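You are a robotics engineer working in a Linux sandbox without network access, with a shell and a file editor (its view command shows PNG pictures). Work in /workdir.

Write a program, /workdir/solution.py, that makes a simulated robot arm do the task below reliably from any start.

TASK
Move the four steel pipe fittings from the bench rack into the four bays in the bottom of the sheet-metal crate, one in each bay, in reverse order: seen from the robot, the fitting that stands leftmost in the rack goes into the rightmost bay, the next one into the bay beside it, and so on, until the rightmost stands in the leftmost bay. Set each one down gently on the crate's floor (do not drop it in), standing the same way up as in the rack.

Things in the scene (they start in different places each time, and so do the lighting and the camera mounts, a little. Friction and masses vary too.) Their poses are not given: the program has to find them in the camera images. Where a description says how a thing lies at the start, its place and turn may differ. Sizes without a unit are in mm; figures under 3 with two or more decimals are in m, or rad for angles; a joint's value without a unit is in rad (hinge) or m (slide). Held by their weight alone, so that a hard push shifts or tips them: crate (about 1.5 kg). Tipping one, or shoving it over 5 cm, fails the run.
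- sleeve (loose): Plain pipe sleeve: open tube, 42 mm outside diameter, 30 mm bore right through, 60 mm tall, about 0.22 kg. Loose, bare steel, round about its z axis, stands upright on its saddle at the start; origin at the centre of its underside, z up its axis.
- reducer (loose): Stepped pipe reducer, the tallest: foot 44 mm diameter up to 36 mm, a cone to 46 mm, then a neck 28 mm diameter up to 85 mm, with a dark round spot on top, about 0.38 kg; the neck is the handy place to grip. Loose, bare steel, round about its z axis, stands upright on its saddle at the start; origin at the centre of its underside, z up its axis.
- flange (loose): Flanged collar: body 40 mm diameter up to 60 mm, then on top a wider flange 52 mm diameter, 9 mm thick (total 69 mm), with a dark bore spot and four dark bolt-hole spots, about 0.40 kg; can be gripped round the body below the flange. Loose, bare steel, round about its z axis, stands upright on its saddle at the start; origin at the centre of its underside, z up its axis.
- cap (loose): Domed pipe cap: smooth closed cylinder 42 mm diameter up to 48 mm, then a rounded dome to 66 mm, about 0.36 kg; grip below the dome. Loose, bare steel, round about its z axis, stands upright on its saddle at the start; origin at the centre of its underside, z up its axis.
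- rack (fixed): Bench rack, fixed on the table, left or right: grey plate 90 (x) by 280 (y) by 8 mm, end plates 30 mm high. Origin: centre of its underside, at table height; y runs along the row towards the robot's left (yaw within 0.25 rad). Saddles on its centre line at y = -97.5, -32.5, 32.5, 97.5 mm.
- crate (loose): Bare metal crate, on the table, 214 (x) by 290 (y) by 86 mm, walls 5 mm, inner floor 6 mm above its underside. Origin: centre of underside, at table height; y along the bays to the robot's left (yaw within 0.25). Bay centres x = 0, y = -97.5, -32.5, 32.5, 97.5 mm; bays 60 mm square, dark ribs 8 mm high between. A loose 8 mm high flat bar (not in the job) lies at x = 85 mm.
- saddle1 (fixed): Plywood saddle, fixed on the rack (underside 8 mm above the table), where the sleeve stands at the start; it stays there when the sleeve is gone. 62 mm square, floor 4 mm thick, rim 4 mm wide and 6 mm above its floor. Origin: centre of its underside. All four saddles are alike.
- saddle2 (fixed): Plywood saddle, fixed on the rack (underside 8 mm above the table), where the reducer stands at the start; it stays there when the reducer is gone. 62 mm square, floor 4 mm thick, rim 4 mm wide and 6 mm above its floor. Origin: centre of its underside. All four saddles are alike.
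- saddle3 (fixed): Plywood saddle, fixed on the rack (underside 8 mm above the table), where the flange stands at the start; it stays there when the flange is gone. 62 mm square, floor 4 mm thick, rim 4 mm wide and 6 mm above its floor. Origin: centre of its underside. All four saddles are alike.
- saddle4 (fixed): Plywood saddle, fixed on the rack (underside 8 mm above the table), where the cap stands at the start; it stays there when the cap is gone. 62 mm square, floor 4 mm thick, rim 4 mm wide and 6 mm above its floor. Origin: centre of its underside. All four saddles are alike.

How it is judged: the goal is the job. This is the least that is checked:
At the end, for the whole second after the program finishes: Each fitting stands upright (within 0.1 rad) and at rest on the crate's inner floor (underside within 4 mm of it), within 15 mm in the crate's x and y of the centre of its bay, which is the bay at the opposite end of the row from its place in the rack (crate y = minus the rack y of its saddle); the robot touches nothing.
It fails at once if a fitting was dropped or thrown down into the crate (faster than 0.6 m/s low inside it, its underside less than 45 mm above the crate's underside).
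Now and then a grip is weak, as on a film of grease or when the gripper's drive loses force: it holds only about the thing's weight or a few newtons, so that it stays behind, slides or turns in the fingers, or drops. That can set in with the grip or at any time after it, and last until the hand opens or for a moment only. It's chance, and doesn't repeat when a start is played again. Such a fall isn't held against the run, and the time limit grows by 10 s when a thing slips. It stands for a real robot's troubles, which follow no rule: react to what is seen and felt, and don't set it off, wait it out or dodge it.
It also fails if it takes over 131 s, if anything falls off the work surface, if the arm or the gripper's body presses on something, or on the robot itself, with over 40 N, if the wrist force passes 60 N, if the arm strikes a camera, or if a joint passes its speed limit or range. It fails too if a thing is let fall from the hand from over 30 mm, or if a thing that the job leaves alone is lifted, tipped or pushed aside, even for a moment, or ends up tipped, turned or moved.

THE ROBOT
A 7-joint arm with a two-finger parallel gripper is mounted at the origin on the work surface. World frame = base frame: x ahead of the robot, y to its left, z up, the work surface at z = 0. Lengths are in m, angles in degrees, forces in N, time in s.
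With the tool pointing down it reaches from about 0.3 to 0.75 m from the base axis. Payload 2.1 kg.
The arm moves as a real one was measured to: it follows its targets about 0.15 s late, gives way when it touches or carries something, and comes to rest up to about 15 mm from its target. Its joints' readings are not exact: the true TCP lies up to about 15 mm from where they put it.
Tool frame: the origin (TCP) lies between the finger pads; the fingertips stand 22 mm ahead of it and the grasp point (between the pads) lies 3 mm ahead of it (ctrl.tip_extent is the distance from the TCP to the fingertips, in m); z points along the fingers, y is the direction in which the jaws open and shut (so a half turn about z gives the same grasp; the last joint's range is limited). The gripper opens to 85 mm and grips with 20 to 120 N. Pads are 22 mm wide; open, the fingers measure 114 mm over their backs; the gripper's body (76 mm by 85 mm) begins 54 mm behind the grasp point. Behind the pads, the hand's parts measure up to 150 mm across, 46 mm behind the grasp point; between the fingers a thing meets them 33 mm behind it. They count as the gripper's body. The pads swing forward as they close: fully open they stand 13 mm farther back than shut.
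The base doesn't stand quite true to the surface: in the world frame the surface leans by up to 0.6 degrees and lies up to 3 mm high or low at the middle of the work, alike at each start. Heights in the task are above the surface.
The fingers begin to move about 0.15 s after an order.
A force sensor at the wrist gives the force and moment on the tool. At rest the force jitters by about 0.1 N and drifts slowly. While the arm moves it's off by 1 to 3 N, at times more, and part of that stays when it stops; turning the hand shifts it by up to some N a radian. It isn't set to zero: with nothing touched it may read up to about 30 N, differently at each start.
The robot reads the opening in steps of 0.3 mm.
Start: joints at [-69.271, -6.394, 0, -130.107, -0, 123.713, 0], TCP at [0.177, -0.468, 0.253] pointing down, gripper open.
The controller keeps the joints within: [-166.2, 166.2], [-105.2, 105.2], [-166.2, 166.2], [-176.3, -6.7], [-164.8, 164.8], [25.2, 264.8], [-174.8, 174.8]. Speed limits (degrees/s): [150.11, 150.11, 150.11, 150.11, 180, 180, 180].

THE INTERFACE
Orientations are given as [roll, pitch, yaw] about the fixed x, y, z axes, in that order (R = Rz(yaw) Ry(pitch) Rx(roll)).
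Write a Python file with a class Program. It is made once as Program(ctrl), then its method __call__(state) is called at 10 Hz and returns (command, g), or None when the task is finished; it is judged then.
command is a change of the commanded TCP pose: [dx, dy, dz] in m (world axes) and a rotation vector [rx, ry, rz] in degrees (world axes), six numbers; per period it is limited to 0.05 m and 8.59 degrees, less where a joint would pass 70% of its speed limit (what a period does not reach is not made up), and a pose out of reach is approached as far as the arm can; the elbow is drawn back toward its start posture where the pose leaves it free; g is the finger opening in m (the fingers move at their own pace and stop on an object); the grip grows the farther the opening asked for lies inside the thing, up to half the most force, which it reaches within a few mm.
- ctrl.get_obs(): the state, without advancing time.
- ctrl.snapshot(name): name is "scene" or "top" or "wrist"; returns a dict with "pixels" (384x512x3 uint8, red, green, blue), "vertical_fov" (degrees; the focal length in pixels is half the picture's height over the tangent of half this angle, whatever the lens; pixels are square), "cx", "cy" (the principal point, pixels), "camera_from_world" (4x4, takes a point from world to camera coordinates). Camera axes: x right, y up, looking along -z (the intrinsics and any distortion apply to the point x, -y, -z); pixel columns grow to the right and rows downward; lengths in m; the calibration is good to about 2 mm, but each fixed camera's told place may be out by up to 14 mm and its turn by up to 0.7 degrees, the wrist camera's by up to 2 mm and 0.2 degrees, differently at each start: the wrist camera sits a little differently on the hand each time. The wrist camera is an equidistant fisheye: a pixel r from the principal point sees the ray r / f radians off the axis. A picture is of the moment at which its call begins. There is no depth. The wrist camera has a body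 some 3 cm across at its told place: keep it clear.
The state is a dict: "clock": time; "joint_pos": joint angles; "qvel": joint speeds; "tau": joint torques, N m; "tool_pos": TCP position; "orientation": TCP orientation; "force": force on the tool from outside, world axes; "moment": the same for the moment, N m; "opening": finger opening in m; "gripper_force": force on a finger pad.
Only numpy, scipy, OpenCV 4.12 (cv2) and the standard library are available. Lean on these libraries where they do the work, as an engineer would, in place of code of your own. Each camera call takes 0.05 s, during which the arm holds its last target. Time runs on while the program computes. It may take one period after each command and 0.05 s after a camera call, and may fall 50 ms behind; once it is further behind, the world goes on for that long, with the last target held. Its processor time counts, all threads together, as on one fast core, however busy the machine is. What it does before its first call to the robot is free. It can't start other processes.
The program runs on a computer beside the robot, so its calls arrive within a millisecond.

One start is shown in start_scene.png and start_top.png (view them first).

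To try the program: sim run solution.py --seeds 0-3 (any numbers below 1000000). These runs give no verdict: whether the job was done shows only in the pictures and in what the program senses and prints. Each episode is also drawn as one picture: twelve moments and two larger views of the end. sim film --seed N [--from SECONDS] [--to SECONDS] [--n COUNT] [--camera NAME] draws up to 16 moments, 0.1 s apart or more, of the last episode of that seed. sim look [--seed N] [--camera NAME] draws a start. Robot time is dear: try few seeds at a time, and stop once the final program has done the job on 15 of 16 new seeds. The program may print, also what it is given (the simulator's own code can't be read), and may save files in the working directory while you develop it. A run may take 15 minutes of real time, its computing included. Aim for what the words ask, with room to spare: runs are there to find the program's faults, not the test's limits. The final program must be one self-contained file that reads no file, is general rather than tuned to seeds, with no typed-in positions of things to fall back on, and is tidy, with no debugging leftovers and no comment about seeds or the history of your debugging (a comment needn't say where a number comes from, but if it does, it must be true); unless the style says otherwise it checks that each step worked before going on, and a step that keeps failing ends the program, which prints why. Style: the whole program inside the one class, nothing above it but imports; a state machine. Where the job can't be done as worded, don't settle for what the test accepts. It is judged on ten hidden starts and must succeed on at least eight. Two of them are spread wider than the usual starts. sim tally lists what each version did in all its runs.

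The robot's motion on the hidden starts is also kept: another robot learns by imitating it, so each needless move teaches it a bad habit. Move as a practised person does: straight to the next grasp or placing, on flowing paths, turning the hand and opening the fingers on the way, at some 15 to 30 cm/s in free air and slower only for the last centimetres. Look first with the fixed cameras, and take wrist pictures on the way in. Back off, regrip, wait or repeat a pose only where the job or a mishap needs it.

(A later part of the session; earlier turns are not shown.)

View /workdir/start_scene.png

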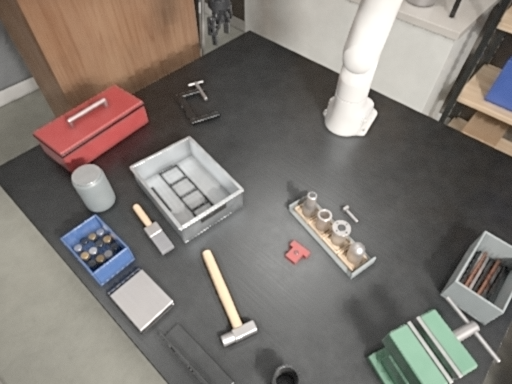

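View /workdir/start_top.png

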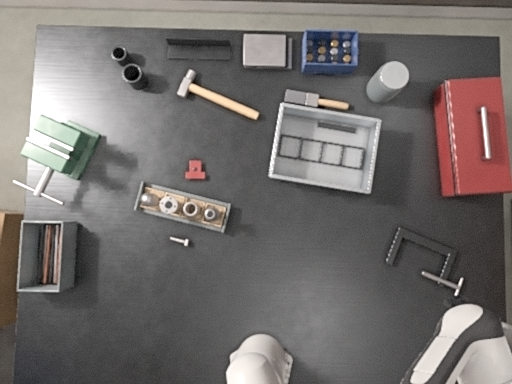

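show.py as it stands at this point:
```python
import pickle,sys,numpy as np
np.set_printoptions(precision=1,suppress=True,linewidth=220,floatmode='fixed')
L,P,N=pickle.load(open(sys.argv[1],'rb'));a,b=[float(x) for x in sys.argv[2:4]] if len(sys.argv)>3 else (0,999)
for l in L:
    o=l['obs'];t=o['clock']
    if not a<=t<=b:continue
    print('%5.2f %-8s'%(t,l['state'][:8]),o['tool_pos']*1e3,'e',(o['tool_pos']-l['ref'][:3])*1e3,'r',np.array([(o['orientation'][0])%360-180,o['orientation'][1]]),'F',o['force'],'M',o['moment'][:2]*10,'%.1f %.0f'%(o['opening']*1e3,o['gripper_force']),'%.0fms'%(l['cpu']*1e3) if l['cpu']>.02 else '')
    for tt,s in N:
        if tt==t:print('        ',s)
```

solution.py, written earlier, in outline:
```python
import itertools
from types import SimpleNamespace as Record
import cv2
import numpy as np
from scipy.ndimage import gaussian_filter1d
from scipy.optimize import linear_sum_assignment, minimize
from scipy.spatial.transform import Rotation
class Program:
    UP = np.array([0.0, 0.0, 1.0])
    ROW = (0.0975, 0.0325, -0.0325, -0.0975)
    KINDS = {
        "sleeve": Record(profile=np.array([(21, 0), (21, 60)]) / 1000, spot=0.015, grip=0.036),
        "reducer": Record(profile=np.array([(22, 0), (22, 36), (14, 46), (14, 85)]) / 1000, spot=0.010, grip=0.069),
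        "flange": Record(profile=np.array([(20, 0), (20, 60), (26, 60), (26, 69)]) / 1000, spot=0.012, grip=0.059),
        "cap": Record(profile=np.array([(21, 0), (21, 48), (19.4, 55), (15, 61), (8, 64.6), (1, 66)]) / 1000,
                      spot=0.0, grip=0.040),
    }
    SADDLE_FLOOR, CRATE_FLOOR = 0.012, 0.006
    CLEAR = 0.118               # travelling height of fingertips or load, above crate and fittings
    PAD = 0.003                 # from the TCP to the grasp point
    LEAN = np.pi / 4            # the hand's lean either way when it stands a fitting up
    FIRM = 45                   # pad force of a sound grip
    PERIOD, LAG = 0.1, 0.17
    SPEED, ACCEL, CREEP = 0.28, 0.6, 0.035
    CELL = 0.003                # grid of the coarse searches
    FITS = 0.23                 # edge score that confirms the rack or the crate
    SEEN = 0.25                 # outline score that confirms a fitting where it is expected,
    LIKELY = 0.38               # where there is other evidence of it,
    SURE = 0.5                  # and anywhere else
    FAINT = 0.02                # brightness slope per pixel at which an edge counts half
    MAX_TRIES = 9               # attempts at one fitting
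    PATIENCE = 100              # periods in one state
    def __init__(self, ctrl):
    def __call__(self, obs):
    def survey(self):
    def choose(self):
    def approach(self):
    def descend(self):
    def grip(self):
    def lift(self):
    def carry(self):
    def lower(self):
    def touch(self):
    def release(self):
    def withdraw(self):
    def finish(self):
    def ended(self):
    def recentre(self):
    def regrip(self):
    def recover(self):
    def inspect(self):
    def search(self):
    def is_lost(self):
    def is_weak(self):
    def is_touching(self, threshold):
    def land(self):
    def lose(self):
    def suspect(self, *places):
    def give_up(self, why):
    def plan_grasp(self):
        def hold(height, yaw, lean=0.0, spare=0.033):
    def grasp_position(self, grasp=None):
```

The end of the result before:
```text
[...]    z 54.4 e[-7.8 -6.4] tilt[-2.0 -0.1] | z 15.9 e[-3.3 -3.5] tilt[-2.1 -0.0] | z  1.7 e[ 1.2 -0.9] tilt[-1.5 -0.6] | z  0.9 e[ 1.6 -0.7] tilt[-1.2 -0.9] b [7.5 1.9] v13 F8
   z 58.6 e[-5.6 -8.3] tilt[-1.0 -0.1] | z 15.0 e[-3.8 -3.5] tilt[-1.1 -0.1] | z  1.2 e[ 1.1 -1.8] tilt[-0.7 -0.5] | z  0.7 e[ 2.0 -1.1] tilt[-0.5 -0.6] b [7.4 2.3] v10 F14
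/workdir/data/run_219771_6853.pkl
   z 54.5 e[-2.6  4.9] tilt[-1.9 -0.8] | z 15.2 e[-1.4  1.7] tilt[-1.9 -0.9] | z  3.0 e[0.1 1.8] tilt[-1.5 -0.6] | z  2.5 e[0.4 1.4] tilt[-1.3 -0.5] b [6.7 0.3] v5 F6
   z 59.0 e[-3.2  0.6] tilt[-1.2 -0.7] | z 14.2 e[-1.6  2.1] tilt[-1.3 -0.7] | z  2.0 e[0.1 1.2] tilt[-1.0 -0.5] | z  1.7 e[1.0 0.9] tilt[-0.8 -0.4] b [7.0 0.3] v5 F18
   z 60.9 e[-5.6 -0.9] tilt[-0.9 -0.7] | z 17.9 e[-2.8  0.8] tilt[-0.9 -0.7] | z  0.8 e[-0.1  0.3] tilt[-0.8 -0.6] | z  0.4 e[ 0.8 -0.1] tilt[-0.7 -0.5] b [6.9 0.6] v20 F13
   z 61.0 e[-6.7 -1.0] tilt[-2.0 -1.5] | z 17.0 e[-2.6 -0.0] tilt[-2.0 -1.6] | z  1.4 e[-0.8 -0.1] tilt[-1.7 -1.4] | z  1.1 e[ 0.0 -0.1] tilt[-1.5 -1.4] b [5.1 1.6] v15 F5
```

```bash
cd /workdir && python3 show.py data/run_219772_5943.pkl 2.9 8.6; cat ov.py; sim film --seed 11 --from 5.8 --to 8.2 --n 12 --camera wrist
```

```text
 2.92 descend  [ 567.9 -128.1  102.3] e [-6.4 -1.5 14.1] r [-1.0  0.7] F [-4.3  2.3 -2.6] M [-0.5 -1.0] 61.0 0 
 3.02 descend  [ 569.6 -127.9   92.0] e [-4.8 -1.3  3.8] r [-1.1  0.7] F [-3.7  2.6 -3.5] M [-0.5 -0.7] 61.0 0 
 3.12 grip     [ 571.1 -127.6   86.3] e [-3.2 -1.0 -2.0] r [-1.1  0.7] F [-4.5  2.2 -3.6] M [-0.3 -0.7] 61.0 0 
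 3.22 grip     [ 573.0 -128.0   85.8] e [-1.4 -1.3 -2.5] r [-1.0  0.5] F [-4.4  2.0 -3.1] M [-0.2 -0.6] 61.0 0 
 3.32 grip     [ 575.3 -128.6   87.1] e [ 0.9 -2.0 -1.1] r [-0.8  0.3] F [-3.8  2.4 -2.8] M [-0.3 -1.0] 55.3 0 
 3.42 grip     [ 575.9 -129.3   87.3] e [ 1.6 -2.7 -0.9] r [-0.7  0.0] F [-3.8  2.8 -3.0] M [-0.2 -0.8] 40.3 0 
 3.52 lift     [ 576.2 -130.0   87.1] e [ 1.8 -3.4 -3.8] r [-0.7 -0.2] F [-5.1  2.8 -2.7] M [2.1 2.0] 26.4 59 
 3.62 lift     [ 576.5 -130.5   87.2] e [  2.2  -3.9 -11.8] r [-0.6 -0.4] F [-5.1  2.5  0.1] M [1.7 1.3] 26.4 60 
 3.72 lift     [ 577.0 -130.5   87.3] e [  2.7  -3.9 -25.0] r [-0.6 -0.4] F [-4.8  2.8 -3.7] M [0.7 0.5] 26.4 59 
 3.82 lift     [ 577.9 -130.6   88.0] e [  3.6  -4.0 -43.0] r [-0.5 -0.4] F [-4.3  2.8 -7.6] M [-0.2 -0.1] 26.4 59 
 3.92 lift     [ 578.6 -130.6   92.3] e [  4.2  -4.0 -58.4] r [-0.4 -0.3] F [-6.7  3.8 -8.6] M [1.9 9.4] 26.4 59 
 4.02 carry    [ 582.6 -131.2  106.1] e [ 10.1  -6.9 -63.3] r [ 0.4 -0.4] F [-3.1  2.9 -7.6] M [-0.4 -1.0] 26.4 59 21ms
         load reducer  0.62/0.62@[ 2. -1.  4.]
 4.17 carry    [ 585.9 -131.4  139.8] e [ 19.0 -14.0 -42.9] r [ 1.1 -0.6] F [-4.0  1.8 -5.6] M [-0.5 -1.4] 26.4 59 
 4.27 carry    [ 583.3 -129.5  157.6] e [ 25.6 -23.6 -33.2] r [ 1.0 -0.8] F [-4.2  2.5 -6.7] M [-0.7 -0.3] 26.4 59 
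 4.37 carry    [ 579.6 -124.7  172.0] e [ 34.8 -34.8 -21.5] r [ 0.7 -0.8] F [-2.1  1.4 -5.6] M [-1.3 -1.1] 26.4 59 
 4.47 carry    [ 573.0 -115.0  182.1] e [ 44.9 -45.8 -11.4] r [ 0.4 -0.7] F [-3.3  2.1 -5.0] M [-1.4 -1.4] 26.4 59 
 4.57 carry    [562.3 -99.9 186.7] e [ 51.5 -52.1  -6.8] r [-0.0 -0.6] F [-3.6  1.7 -5.5] M [-1.4 -2.2] 26.4 59 
 4.67 carry    [546.2 -80.1 186.9] e [ 52.6 -53.8  -6.6] r [-0.8 -0.5] F [-4.0  2.3 -6.1] M [-1.0 -1.4] 26.4 59 43ms
         load reducer  0.70/0.70@[ 2. -1.  4.]
 4.82 carry    [518.1 -48.3 186.7] e [ 41.8 -43.4  -6.7] r [-1.9 -0.6] F [-4.9  3.7 -6.7] M [ 1.5 -0.5] 26.4 59 
 4.92 carry    [502.9 -33.3 189.0] e [ 43.9 -49.9  -4.5] r [-2.2 -0.7] F [-3.8  1.5 -6.4] M [-1.2 -1.6] 26.4 59 
 5.02 carry    [486.9 -15.5 190.3] e [ 44.7 -53.4  -2.1] r [-2.5 -0.7] F [-3.5 -0.8 -6.0] M [-1.6 -1.7] 26.4 59 104ms
         locate crate [429.8 172.6   0. ] 0.41
         fit crate [430.  174.4   0.5] [ -0.7   0.2 -10.1] 0.45
         load reducer  0.80/0.80@[ 2. -1.  4.]
 5.17 lower    [461.5  16.3 191.4] e [ 32.5 -38.5   2.8] r [-2.8 -0.9] F [-4.2  4.4 -5.7] M [ 1.7 -0.6] 26.4 59 
 5.27 lower    [447.8  31.2 192.2] e [ 27.3 -35.8  12.0] r [-2.7 -1.1] F [-3.3  1.4 -4.8] M [-0.5 -1.7] 26.4 59 63ms
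         fit crate [430.8 175.6   0.6] [ -0.7   0.2 -10. ] 0.47
         load reducer  0.69/0.69@[ 2. -1.  3.]
 5.42 lower    [428.2  53.0 189.2] e [ 12.1 -21.6  23.1] r [-2.5 -1.2] F [-4.9  3.9 -5.9] M [ 1.7 -0.3] 26.4 59 
 5.52 lower    [419.8  61.7 185.3] e [  5.0 -15.3  36.2] r [-2.2 -1.3] F [-3.7  3.3 -4.9] M [ 0.5 -0.9] 26.4 59 66ms
         fit crate [431.9 175.2   0.5] [-0.5 -0.  -9.9] 0.59
         load reducer  0.77/0.77@[ 2. -1.  3.]
 5.67 lower    [410.4  70.5 171.3] e [-4.9 -6.5 39.2] r [-1.8 -1.4] F [-5.0  3.0 -7.1] M [ 1.1 -0.3] 26.4 59 
 5.77 lower    [407.6  72.7 161.1] e [-8.5 -3.8 46.4] r [-1.6 -1.2] F [-4.9  1.5 -5.5] M [ 0.4 -0.7] 26.4 59 70ms
         fit crate [432.1 174.    0.2] [-0.5 -0.1 -9.8] 0.59
         load reducer  0.69/0.69@[ 2. -1.  3.]
 5.92 lower    [407.4  74.6 140.4] e [-9.4 -1.3 40.3] r [-1.5 -0.6] F [-3.9  2.7 -6.7] M [-0.4 -0.6] 26.4 59 
 6.02 lower    [409.3  75.7 127.2] e [-7.6  0.3 35.6] r [-1.5 -0.4] F [-4.2  2.1 -6.3] M [ 0.2 -1.3] 26.4 59 
 6.12 touch    [411.6  75.8 112.9] e [-5.3  0.4 24.8] r [-1.5 -0.3] F [-3.8  2.4 -5.2] M [-0.1 -1.6] 26.4 59 
 6.22 touch    [412.7  75.2  98.9] e [-4.2 -0.2 14.2] r [-1.6 -0.2] F [-3.8  2.7 -6.4] M [-0.2 -1.5] 26.4 59 
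 6.32 recentre [413.3  74.8  89.0] e [-3.6 -0.6  2.4] r [-1.7 -0.1] F [-10.4   6.0  23.8] M [11.4 18.7] 26.4 63 
 6.42 recentre [417.0  75.6  89.8] e [ 0.1  0.2 -1.4] r [-1.3 -0.1] F [-3.2  2.8 -5.4] M [ 0.1 -2.3] 26.4 59 
 6.52 recentre [417.1  75.9  89.4] e [ 0.2  0.4 -3.7] r [-1.3 -0.1] F [-4.3  2.5 -3.1] M [-0.9 -0.1] 26.4 60 
 6.62 recentre [417.5  76.0  89.6] e [ 0.6  0.5 -3.4] r [-1.2 -0.1] F [-4.3  2.8 -5.3] M [-0.0 -0.7] 26.4 60 
 6.72 recentre [417.8  75.9  89.8] e [ 0.9  0.5 -3.3] r [-1.2 -0.1] F [-4.0  2.5 -6.1] M [-0.1 -1.1] 26.4 59 
 6.82 recentre [417.8  75.7  89.8] e [ 0.9  0.3 -3.3] r [-1.2 -0.1] F [-4.3  2.8 -6.1] M [-0.1 -1.0] 26.4 59 
 6.92 touch    [417.9  75.6  89.8] e [1.0 0.2 0.3] r [-1.2 -0.1] F [-4.0  2.6 -6.0] M [-0.1 -1.1] 26.4 59 
 7.02 touch    [418.0  75.6  89.9] e [1.1 0.2 3.8] r [-1.2 -0.1] F [-4.1  2.6 -6.0] M [-0.2 -1.3] 26.4 59 
 7.12 touch    [418.0  75.6  89.9] e [1.1 0.2 7.3] r [-1.2 -0.1] F [-4.1  2.6 -6.2] M [-0.1 -1.1] 26.4 59 
 7.22 touch    [417.9  75.6  89.7] e [ 1.0  0.1 10.7] r [-1.2 -0.1] F [-4.2  2.6 -5.5] M [-0.1 -1.4] 26.4 59 
 7.32 touch    [417.8  75.6  89.3] e [ 0.9  0.2 13.8] r [-1.2 -0.1] F [-4.2  2.8 -1.7] M [ 0.3 -0.9] 26.4 60 
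 7.42 release  [417.9  75.8  88.9] e [ 1.0  0.4 11.4] r [-1.2 -0.2] F [-5.1  3.0  2.6] M [0.8 2.8] 26.4 60 
 7.52 release  [418.0  76.1  88.4] e [1.1 0.7 6.4] r [-1.1 -0.2] F [-6.1  3.2  6.9] M [0.3 6.5] 26.4 61 
 7.62 release  [417.2  76.4  85.8] e [0.3 0.9 1.9] r [-1.2 -0.2] F [-4.7  2.8 -3.0] M [ 0.1 -0.7] 32.5 0 
 7.72 withdraw [416.7  75.7  83.4] e [-0.2  0.3 -2.9] r [-1.4 -0.2] F [-4.0  2.7 -3.1] M [ 0.0 -0.8] 47.5 0 
 7.82 withdraw [417.2  75.1  83.6] e [ 0.2 -0.3 -9.9] r [-1.4 -0.2] F [-4.0  2.3 -2.7] M [-0.1 -0.9] 60.7 0 
 7.92 withdraw [417.9  75.3  84.1] e [  1.0  -0.2 -21.5] r [-1.3 -0.2] F [-4.4  2.4 -3.5] M [ 0.1 -0.9] 61.0 0 
 8.02 withdraw [419.9  75.7  86.5] e [  3.0   0.3 -34.2] r [-1.0 -0.1] F [-4.6  2.6 -3.7] M [-0.0 -0.6] 61.0 0 
 8.12 approach [424.1  76.2  93.4] e [  5.9   3.3 -39.4] r [-0.1  0.1] F [-4.1  2.2 -3.6] M [ 0.1 -1.0] 61.0 0 96ms
         fit crate [431.9 176.2   1.9] [-0.3 -0.4 -9.7] 0.52
         align reducer crate withdraw [ 1.3 -2.7  0. ] 0.64 122
         DONE reducer [ 1.8 -2.4 -0. ]
 8.27 approach [427.2  75.6 112.0] e [  4.9  10.2 -28.0] r [ 0.6 -0.1] F [-3.7  2.0 -2.7] M [ 0.2 -0.8] 61.0 0 
 8.37 approach [426.6  73.8 124.2] e [ -2.5  21.1 -18.2] r [ 0.8 -0.3] F [-4.5  2.3 -2.4] M [ 0.7 -0.4] 61.0 0 
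 8.47 approach [426.2  68.9 134.8] e [-12.3  33.8  -7.7] r [ 1.0 -0.5] F [-4.0  3.6 -2.6] M [ 0.8 -0.2] 61.0 0 
 8.57 approach [427.7  59.7 142.0] e [-23.0  47.2  -0.6] r [ 1.1 -0.4] F [-4.4  2.5 -2.4] M [0.9 0.2] 61.0 0 
import pickle,sys,cv2,numpy as np
from solution import *
p=Program(None)
L,P,N=pickle.load(open(sys.argv[1],'rb'));a,b=map(float,sys.argv[2:4]);step=int(sys.argv[4]) if len(sys.argv)>4 else 1
ims=[]
for r in [r for r in P if a<=r['obs']['clock']<=b][::step][:12]:
    v=p.make_view(r['name'],r['shot'],r['obs']);im=cv2.resize(r['shot']['pixels'],None,fx=2,fy=2,interpolation=cv2.INTER_CUBIC)
    def draw(pts,col):
        for u in p.project(v,pts): cv2.circle(im,tuple(np.round((u*2+.5)*8).astype(int)),7,col,-1,cv2.LINE_AA,3)
    if 'frame' in r: draw(p.visible(v,p.frame_model(v,Record(**r["frame"])))[:,:3],(255,0,0))
    for m in r['models']:draw(m,(0,255,0))
    im=np.ascontiguousarray(im[:,190:850]) if len(sys.argv)<6 else cv2.resize(im,(660,495))
    cv2.putText(im,'%.2f %s %s'%(r['obs']['clock'],r['state'],r['kind']),(5,25),0,.8,(255,255,0),2);ims.append(im)
while len(ims)%3:ims.append(ims[0]*0)
cv2.imwrite('pics/z.png',np.vstack([np.hstack(ims[i:i+3]) for i in range(0,len(ims),3)])[...,::-1])
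picture: /workdir/pics/part_0_11.png
```

View /workdir/pics/part_0_11.png

```bash
cd /workdir && python3 ov.py data/run_219772_5943.pkl 2.4 8.2 1
```

View /workdir/pics/z.png

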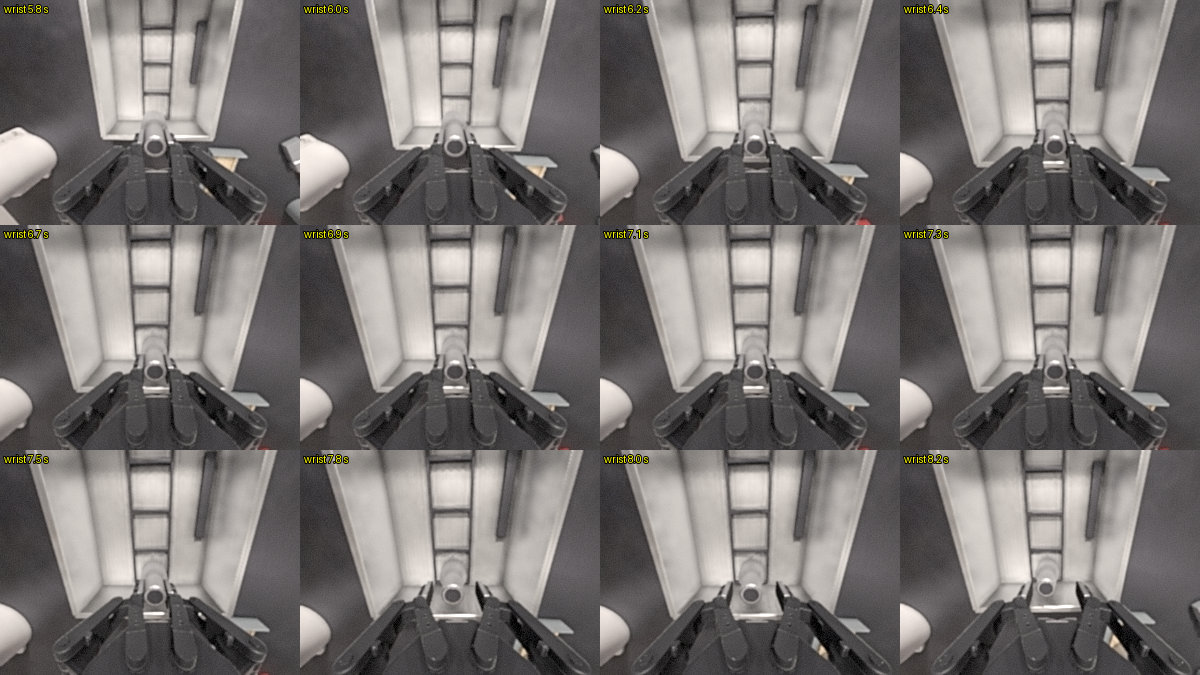

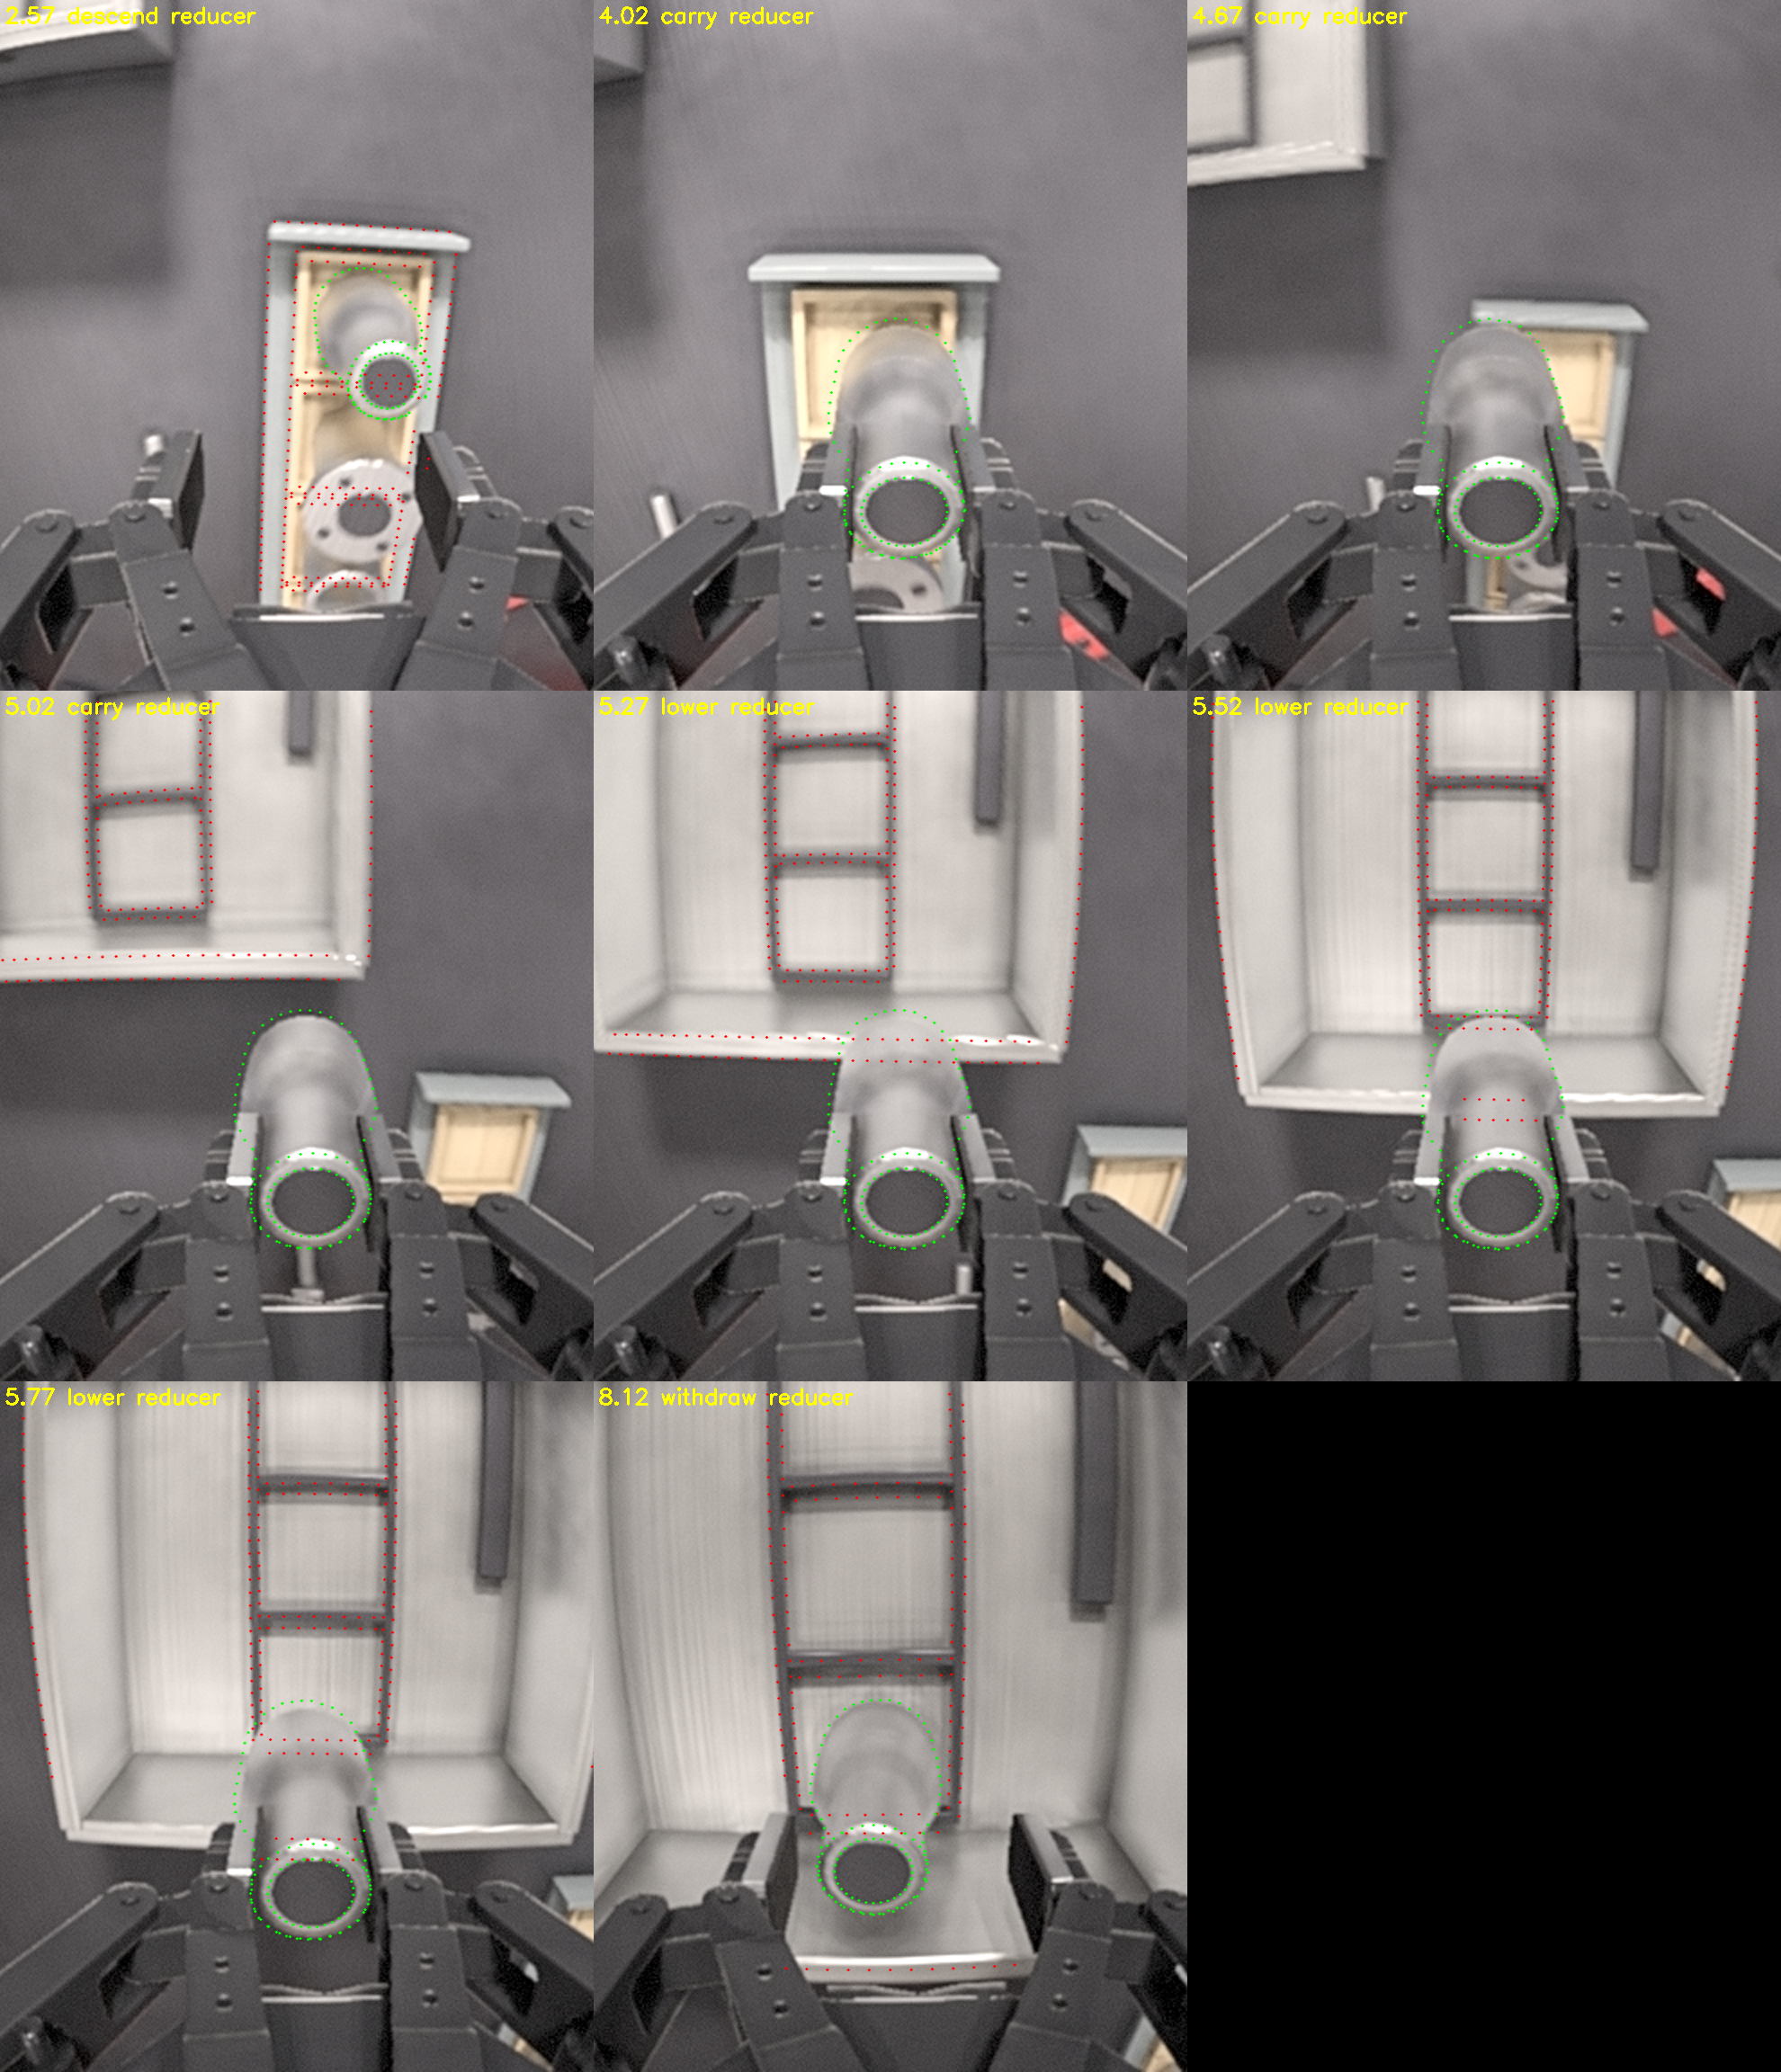

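```bash
cd /workdir && sim film --seed 11 --from 7.4 --to 7.9 --n 4 --camera wrist; python3 - <<'E'
import cv2
im=cv2.imread('/workdir/pics/part_0_11.png');print(im.shape)
E
ls -t pics | head -3; python3 - <<'E'
import pickle,numpy as np,glob
from solution import *
np.set_printoptions(precision=1,suppress=True,linewidth=220,floatmode='fixed')
for f in sorted(glob.glob('data/run_219*.pkl')):
    L,P,N=pickle.load(open(f,'rb'));print(f)
    for i in range(2,len(L)):
        if L[i-1]['state']!=L[i]['state']=='release':
            t=L[i]['obs']['clock'];ld=[n for tt,n in N if tt<t and n[:4]=='load'][-3:]
            rz=[n for tt,n in N if tt<t and n[:8]=='fit rack'][-1];cz=[n for tt,n in N if tt<t and n[:9]=='fit crate'][-1]
            print('  %.1f'%((L[i]['obs']['tool_pos'][2]-L[i]['zexp'])*1e3),ld[-1],'|',rz[4:32],cz[4:32])
E
```

```text
picture: /workdir/pics/part_1_11.png
(675, 1200, 3)
part_1_11.png
z.png
part_0_11.png
data/run_219105_0272.pkl
  2.3 load cap  0.64/0.64@[ 1. -2.  2.] | rack [482.5 216.9   4.5] [-0 crate [ 461.8 -235.1    1.7]
  1.7 load flange  0.66/0.66@[ 1. -2.  4.] | rack [480.2 216.5   4.6] [-0 crate [ 463.6 -236.5    2.3]
  0.9 load reducer  0.72/0.72@[ 0. -1.  1.] | rack [478.3 216.3   3.9] [-0 crate [ 466.1 -235.5    3.6]
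  1.2 load sleeve  0.53/0.53@[ 2. -2.  5.] | rack [475.9 217.3   3.1] [-0 crate [ 469.2 -234.1    3. ]
data/run_219105_3868.pkl
  3.2 load cap  0.65/0.65@[ 1. -1.  4.] | rack [475.4  99.3   4.5] [-0 crate [ 616.6 -219.2    0.7]
  1.9 load reducer  0.65/0.65@[ 1. -1.  3.] | rack [473.8  97.8   4.2] [-0 crate [ 617.7 -217.4    1.8]
  1.5 load flange  0.69/0.71@[ 2. -1.  5.] | rack [471.7  97.    3.2] [-0 crate [ 620.  -213.7    2.7]
  1.6 load sleeve  0.57/0.57@[ 1. -1.  5.] | rack [469.7  96.6   2.5] [-0 crate [ 622.6 -212.3    2.2]
data/run_219113_6966.pkl
  3.1 load cap  0.60/0.60@[ 2. -0.  3.] | rack [506.8 254.2   6.1] [-0 crate [ 614.3 -262.2    1.9]
  2.3 load flange  0.68/0.68@[ 1. -1.  4.] | rack [504.6 253.4   6. ] [-0 crate [ 616.1 -262.6    3. ]
  0.7 load reducer  0.69/0.69@[1. 0. 3.] | rack [502.8 253.2   5. ] [-0 crate [ 618.1 -262.4    4.9]
  1.1 load sleeve  0.54/0.58@[ 2. -1.  6.] | rack [500.4 254.3   4.1] [-0 crate [ 621.3 -260.3    3.7]
data/run_219181_5943.pkl
  11.4 load reducer  0.69/0.69@[ 2. -1.  3.] | rack [ 552.8 -223.5    4.6]  crate [432.1 175.    0.1] [-
  3.2 load flange  0.69/0.69@[ 2. -1.  4.] | rack [ 550.  -223.5    3.7]  crate [434.4 175.9   0.6] [-
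  1.3 load sleeve  0.52/0.52@[ 2. -1.  3.] | rack [ 548.5 -222.9    1.7]  crate [437.  180.2   1.2] [-
  1.2 load cap  0.55/0.55@[ 0. -1.  4.] | rack [ 545.8 -223.     1. ]  crate [439.1 179.7   1.9] [-
data/run_219251_2027.pkl
  1.8 load sleeve  0.48/0.53@[ 2. -1.  6.] 0.43/0.43@[ 2. -1.  5.] 0.30/0.30@[ 1. -0.  1.] 0.34/0.43@[-2. -2. 17.] 0.15/0.15@[ 2.  1. -0.] | rack [523.4 215.5   5.3] [-0 crate [ 455.2 -137.6    2.2]
  1.5 load reducer  0.73/0.73@[1. 0. 3.] | rack [521.2 214.6   5.1] [-0 crate [ 456.7 -133.5    2.7]
  1.1 load cap  0.57/0.59@[ 1. -1.  5.] | rack [519.2 214.6   4.2] [-0 crate [ 459.  -130.7    3.7]
  0.7 load flange  0.64/0.64@[ 1. -0.  3.] | rack [517.1 214.7   3.7] [-0 crate [ 461.2 -130.3    4. ]
data/run_219298_6827.pkl
  2.8 load reducer  0.58/0.58@[2. 1. 2.] | rack [552.2 -84.3   4.4] [ - crate [476.4 288.8   1.5] [-
  2.8 load cap  0.60/0.60@[1. 1. 3.] | rack [549.4 -83.5   4.4] [ - crate [477.9 290.5   2.3] [-
  0.3 load sleeve  0.42/0.42@[ 2. -0.  0.] 0.35/0.35@[0. 1. 1.] 0.25/0.25@[2. 1. 0.] 0.26/0.27@[-2.  1. 14.] 0.18/0.18@[2. 1. 0.] | rack [547.8 -82.7   2.1] [ - crate [480.1 290.8   3.4] [-
  0.1 load flange  0.72/0.72@[-1.  1.  1.] | rack [545.2 -84.1   2. ] [ - crate [482.3 291.2   3.7] [-
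data/run_219690_3997.pkl
  4.1 load cap  0.53/0.61@[ 2. -0.  6.] | rack [ 502.7 -246.     6.3]  crate [531.5 244.4   1.7] [-
  3.2 load flange  0.64/0.64@[2. 0. 4.] | rack [ 501.5 -246.3    6.3]  crate [534.  243.3   2.9] [-
  1.7 load reducer  0.66/0.66@[2. 0. 3.] | rack [ 499.3 -247.     5.1]  crate [536.  245.2   4.4] [-
  1.2 load sleeve  0.45/0.45@[ 2. -0.  4.] 0.39/0.41@[-2. -0.  7.] 0.36/0.36@[2. 1. 1.] 0.32/0.35@[-2.  0. 15.] 0.23/0.23@[0. 1. 0.] | rack [ 497.4 -246.4    3.8]  crate [536.7 247.5   3.7] [ 
data/run_219771_6853.pkl
  3.0 load flange  0.74/0.74@[ 2. -1.  3.] | rack [539.1 246.2   5.7] [ - crate [ 544.1 -176.8    1.4]
  2.0 load cap  0.72/0.73@[-0. -1.  5.] | rack [536.5 246.1   5.1] [ - crate [ 546.1 -172.7    2.2]
  0.8 load sleeve  0.58/0.58@[ 2. -1.  4.] | rack [534.7 246.4   3.7] [ - crate [ 548.5 -169.9    3.1]
  1.4 load reducer  0.65/0.65@[ 1. -1.  1.] | rack [533.  245.9   3.6] [ - crate [ 551.2 -170.     3.1]
data/run_219772_5943.pkl
  11.1 load reducer  0.69/0.69@[ 2. -1.  3.] | rack [ 552.8 -223.4    4.6]  crate [432.1 174.    0.2] [-
  3.3 load flange  0.69/0.69@[ 2. -1.  4.] | rack [ 550.5 -223.5    3.8]  crate [434.5 175.8   0.6] [-
  1.3 load sleeve  0.48/0.48@[ 1. -1.  2.] 0.42/0.43@[ 1. -1. 11.] 0.37/0.37@[-2. -1.  3.] 0.31/0.36@[-2. -2.  9.] 0.23/0.23@[ 2. -2.  3.] | rack [ 548.5 -222.9    1.7]  crate [437.  180.1   1.2] [-
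  1.1 load cap  0.55/0.55@[ 0. -1.  2.] | rack [ 545.8 -223.     0.9]  crate [439.2 179.7   1.6] [-
```

View /workdir/pics/part_1_11.png

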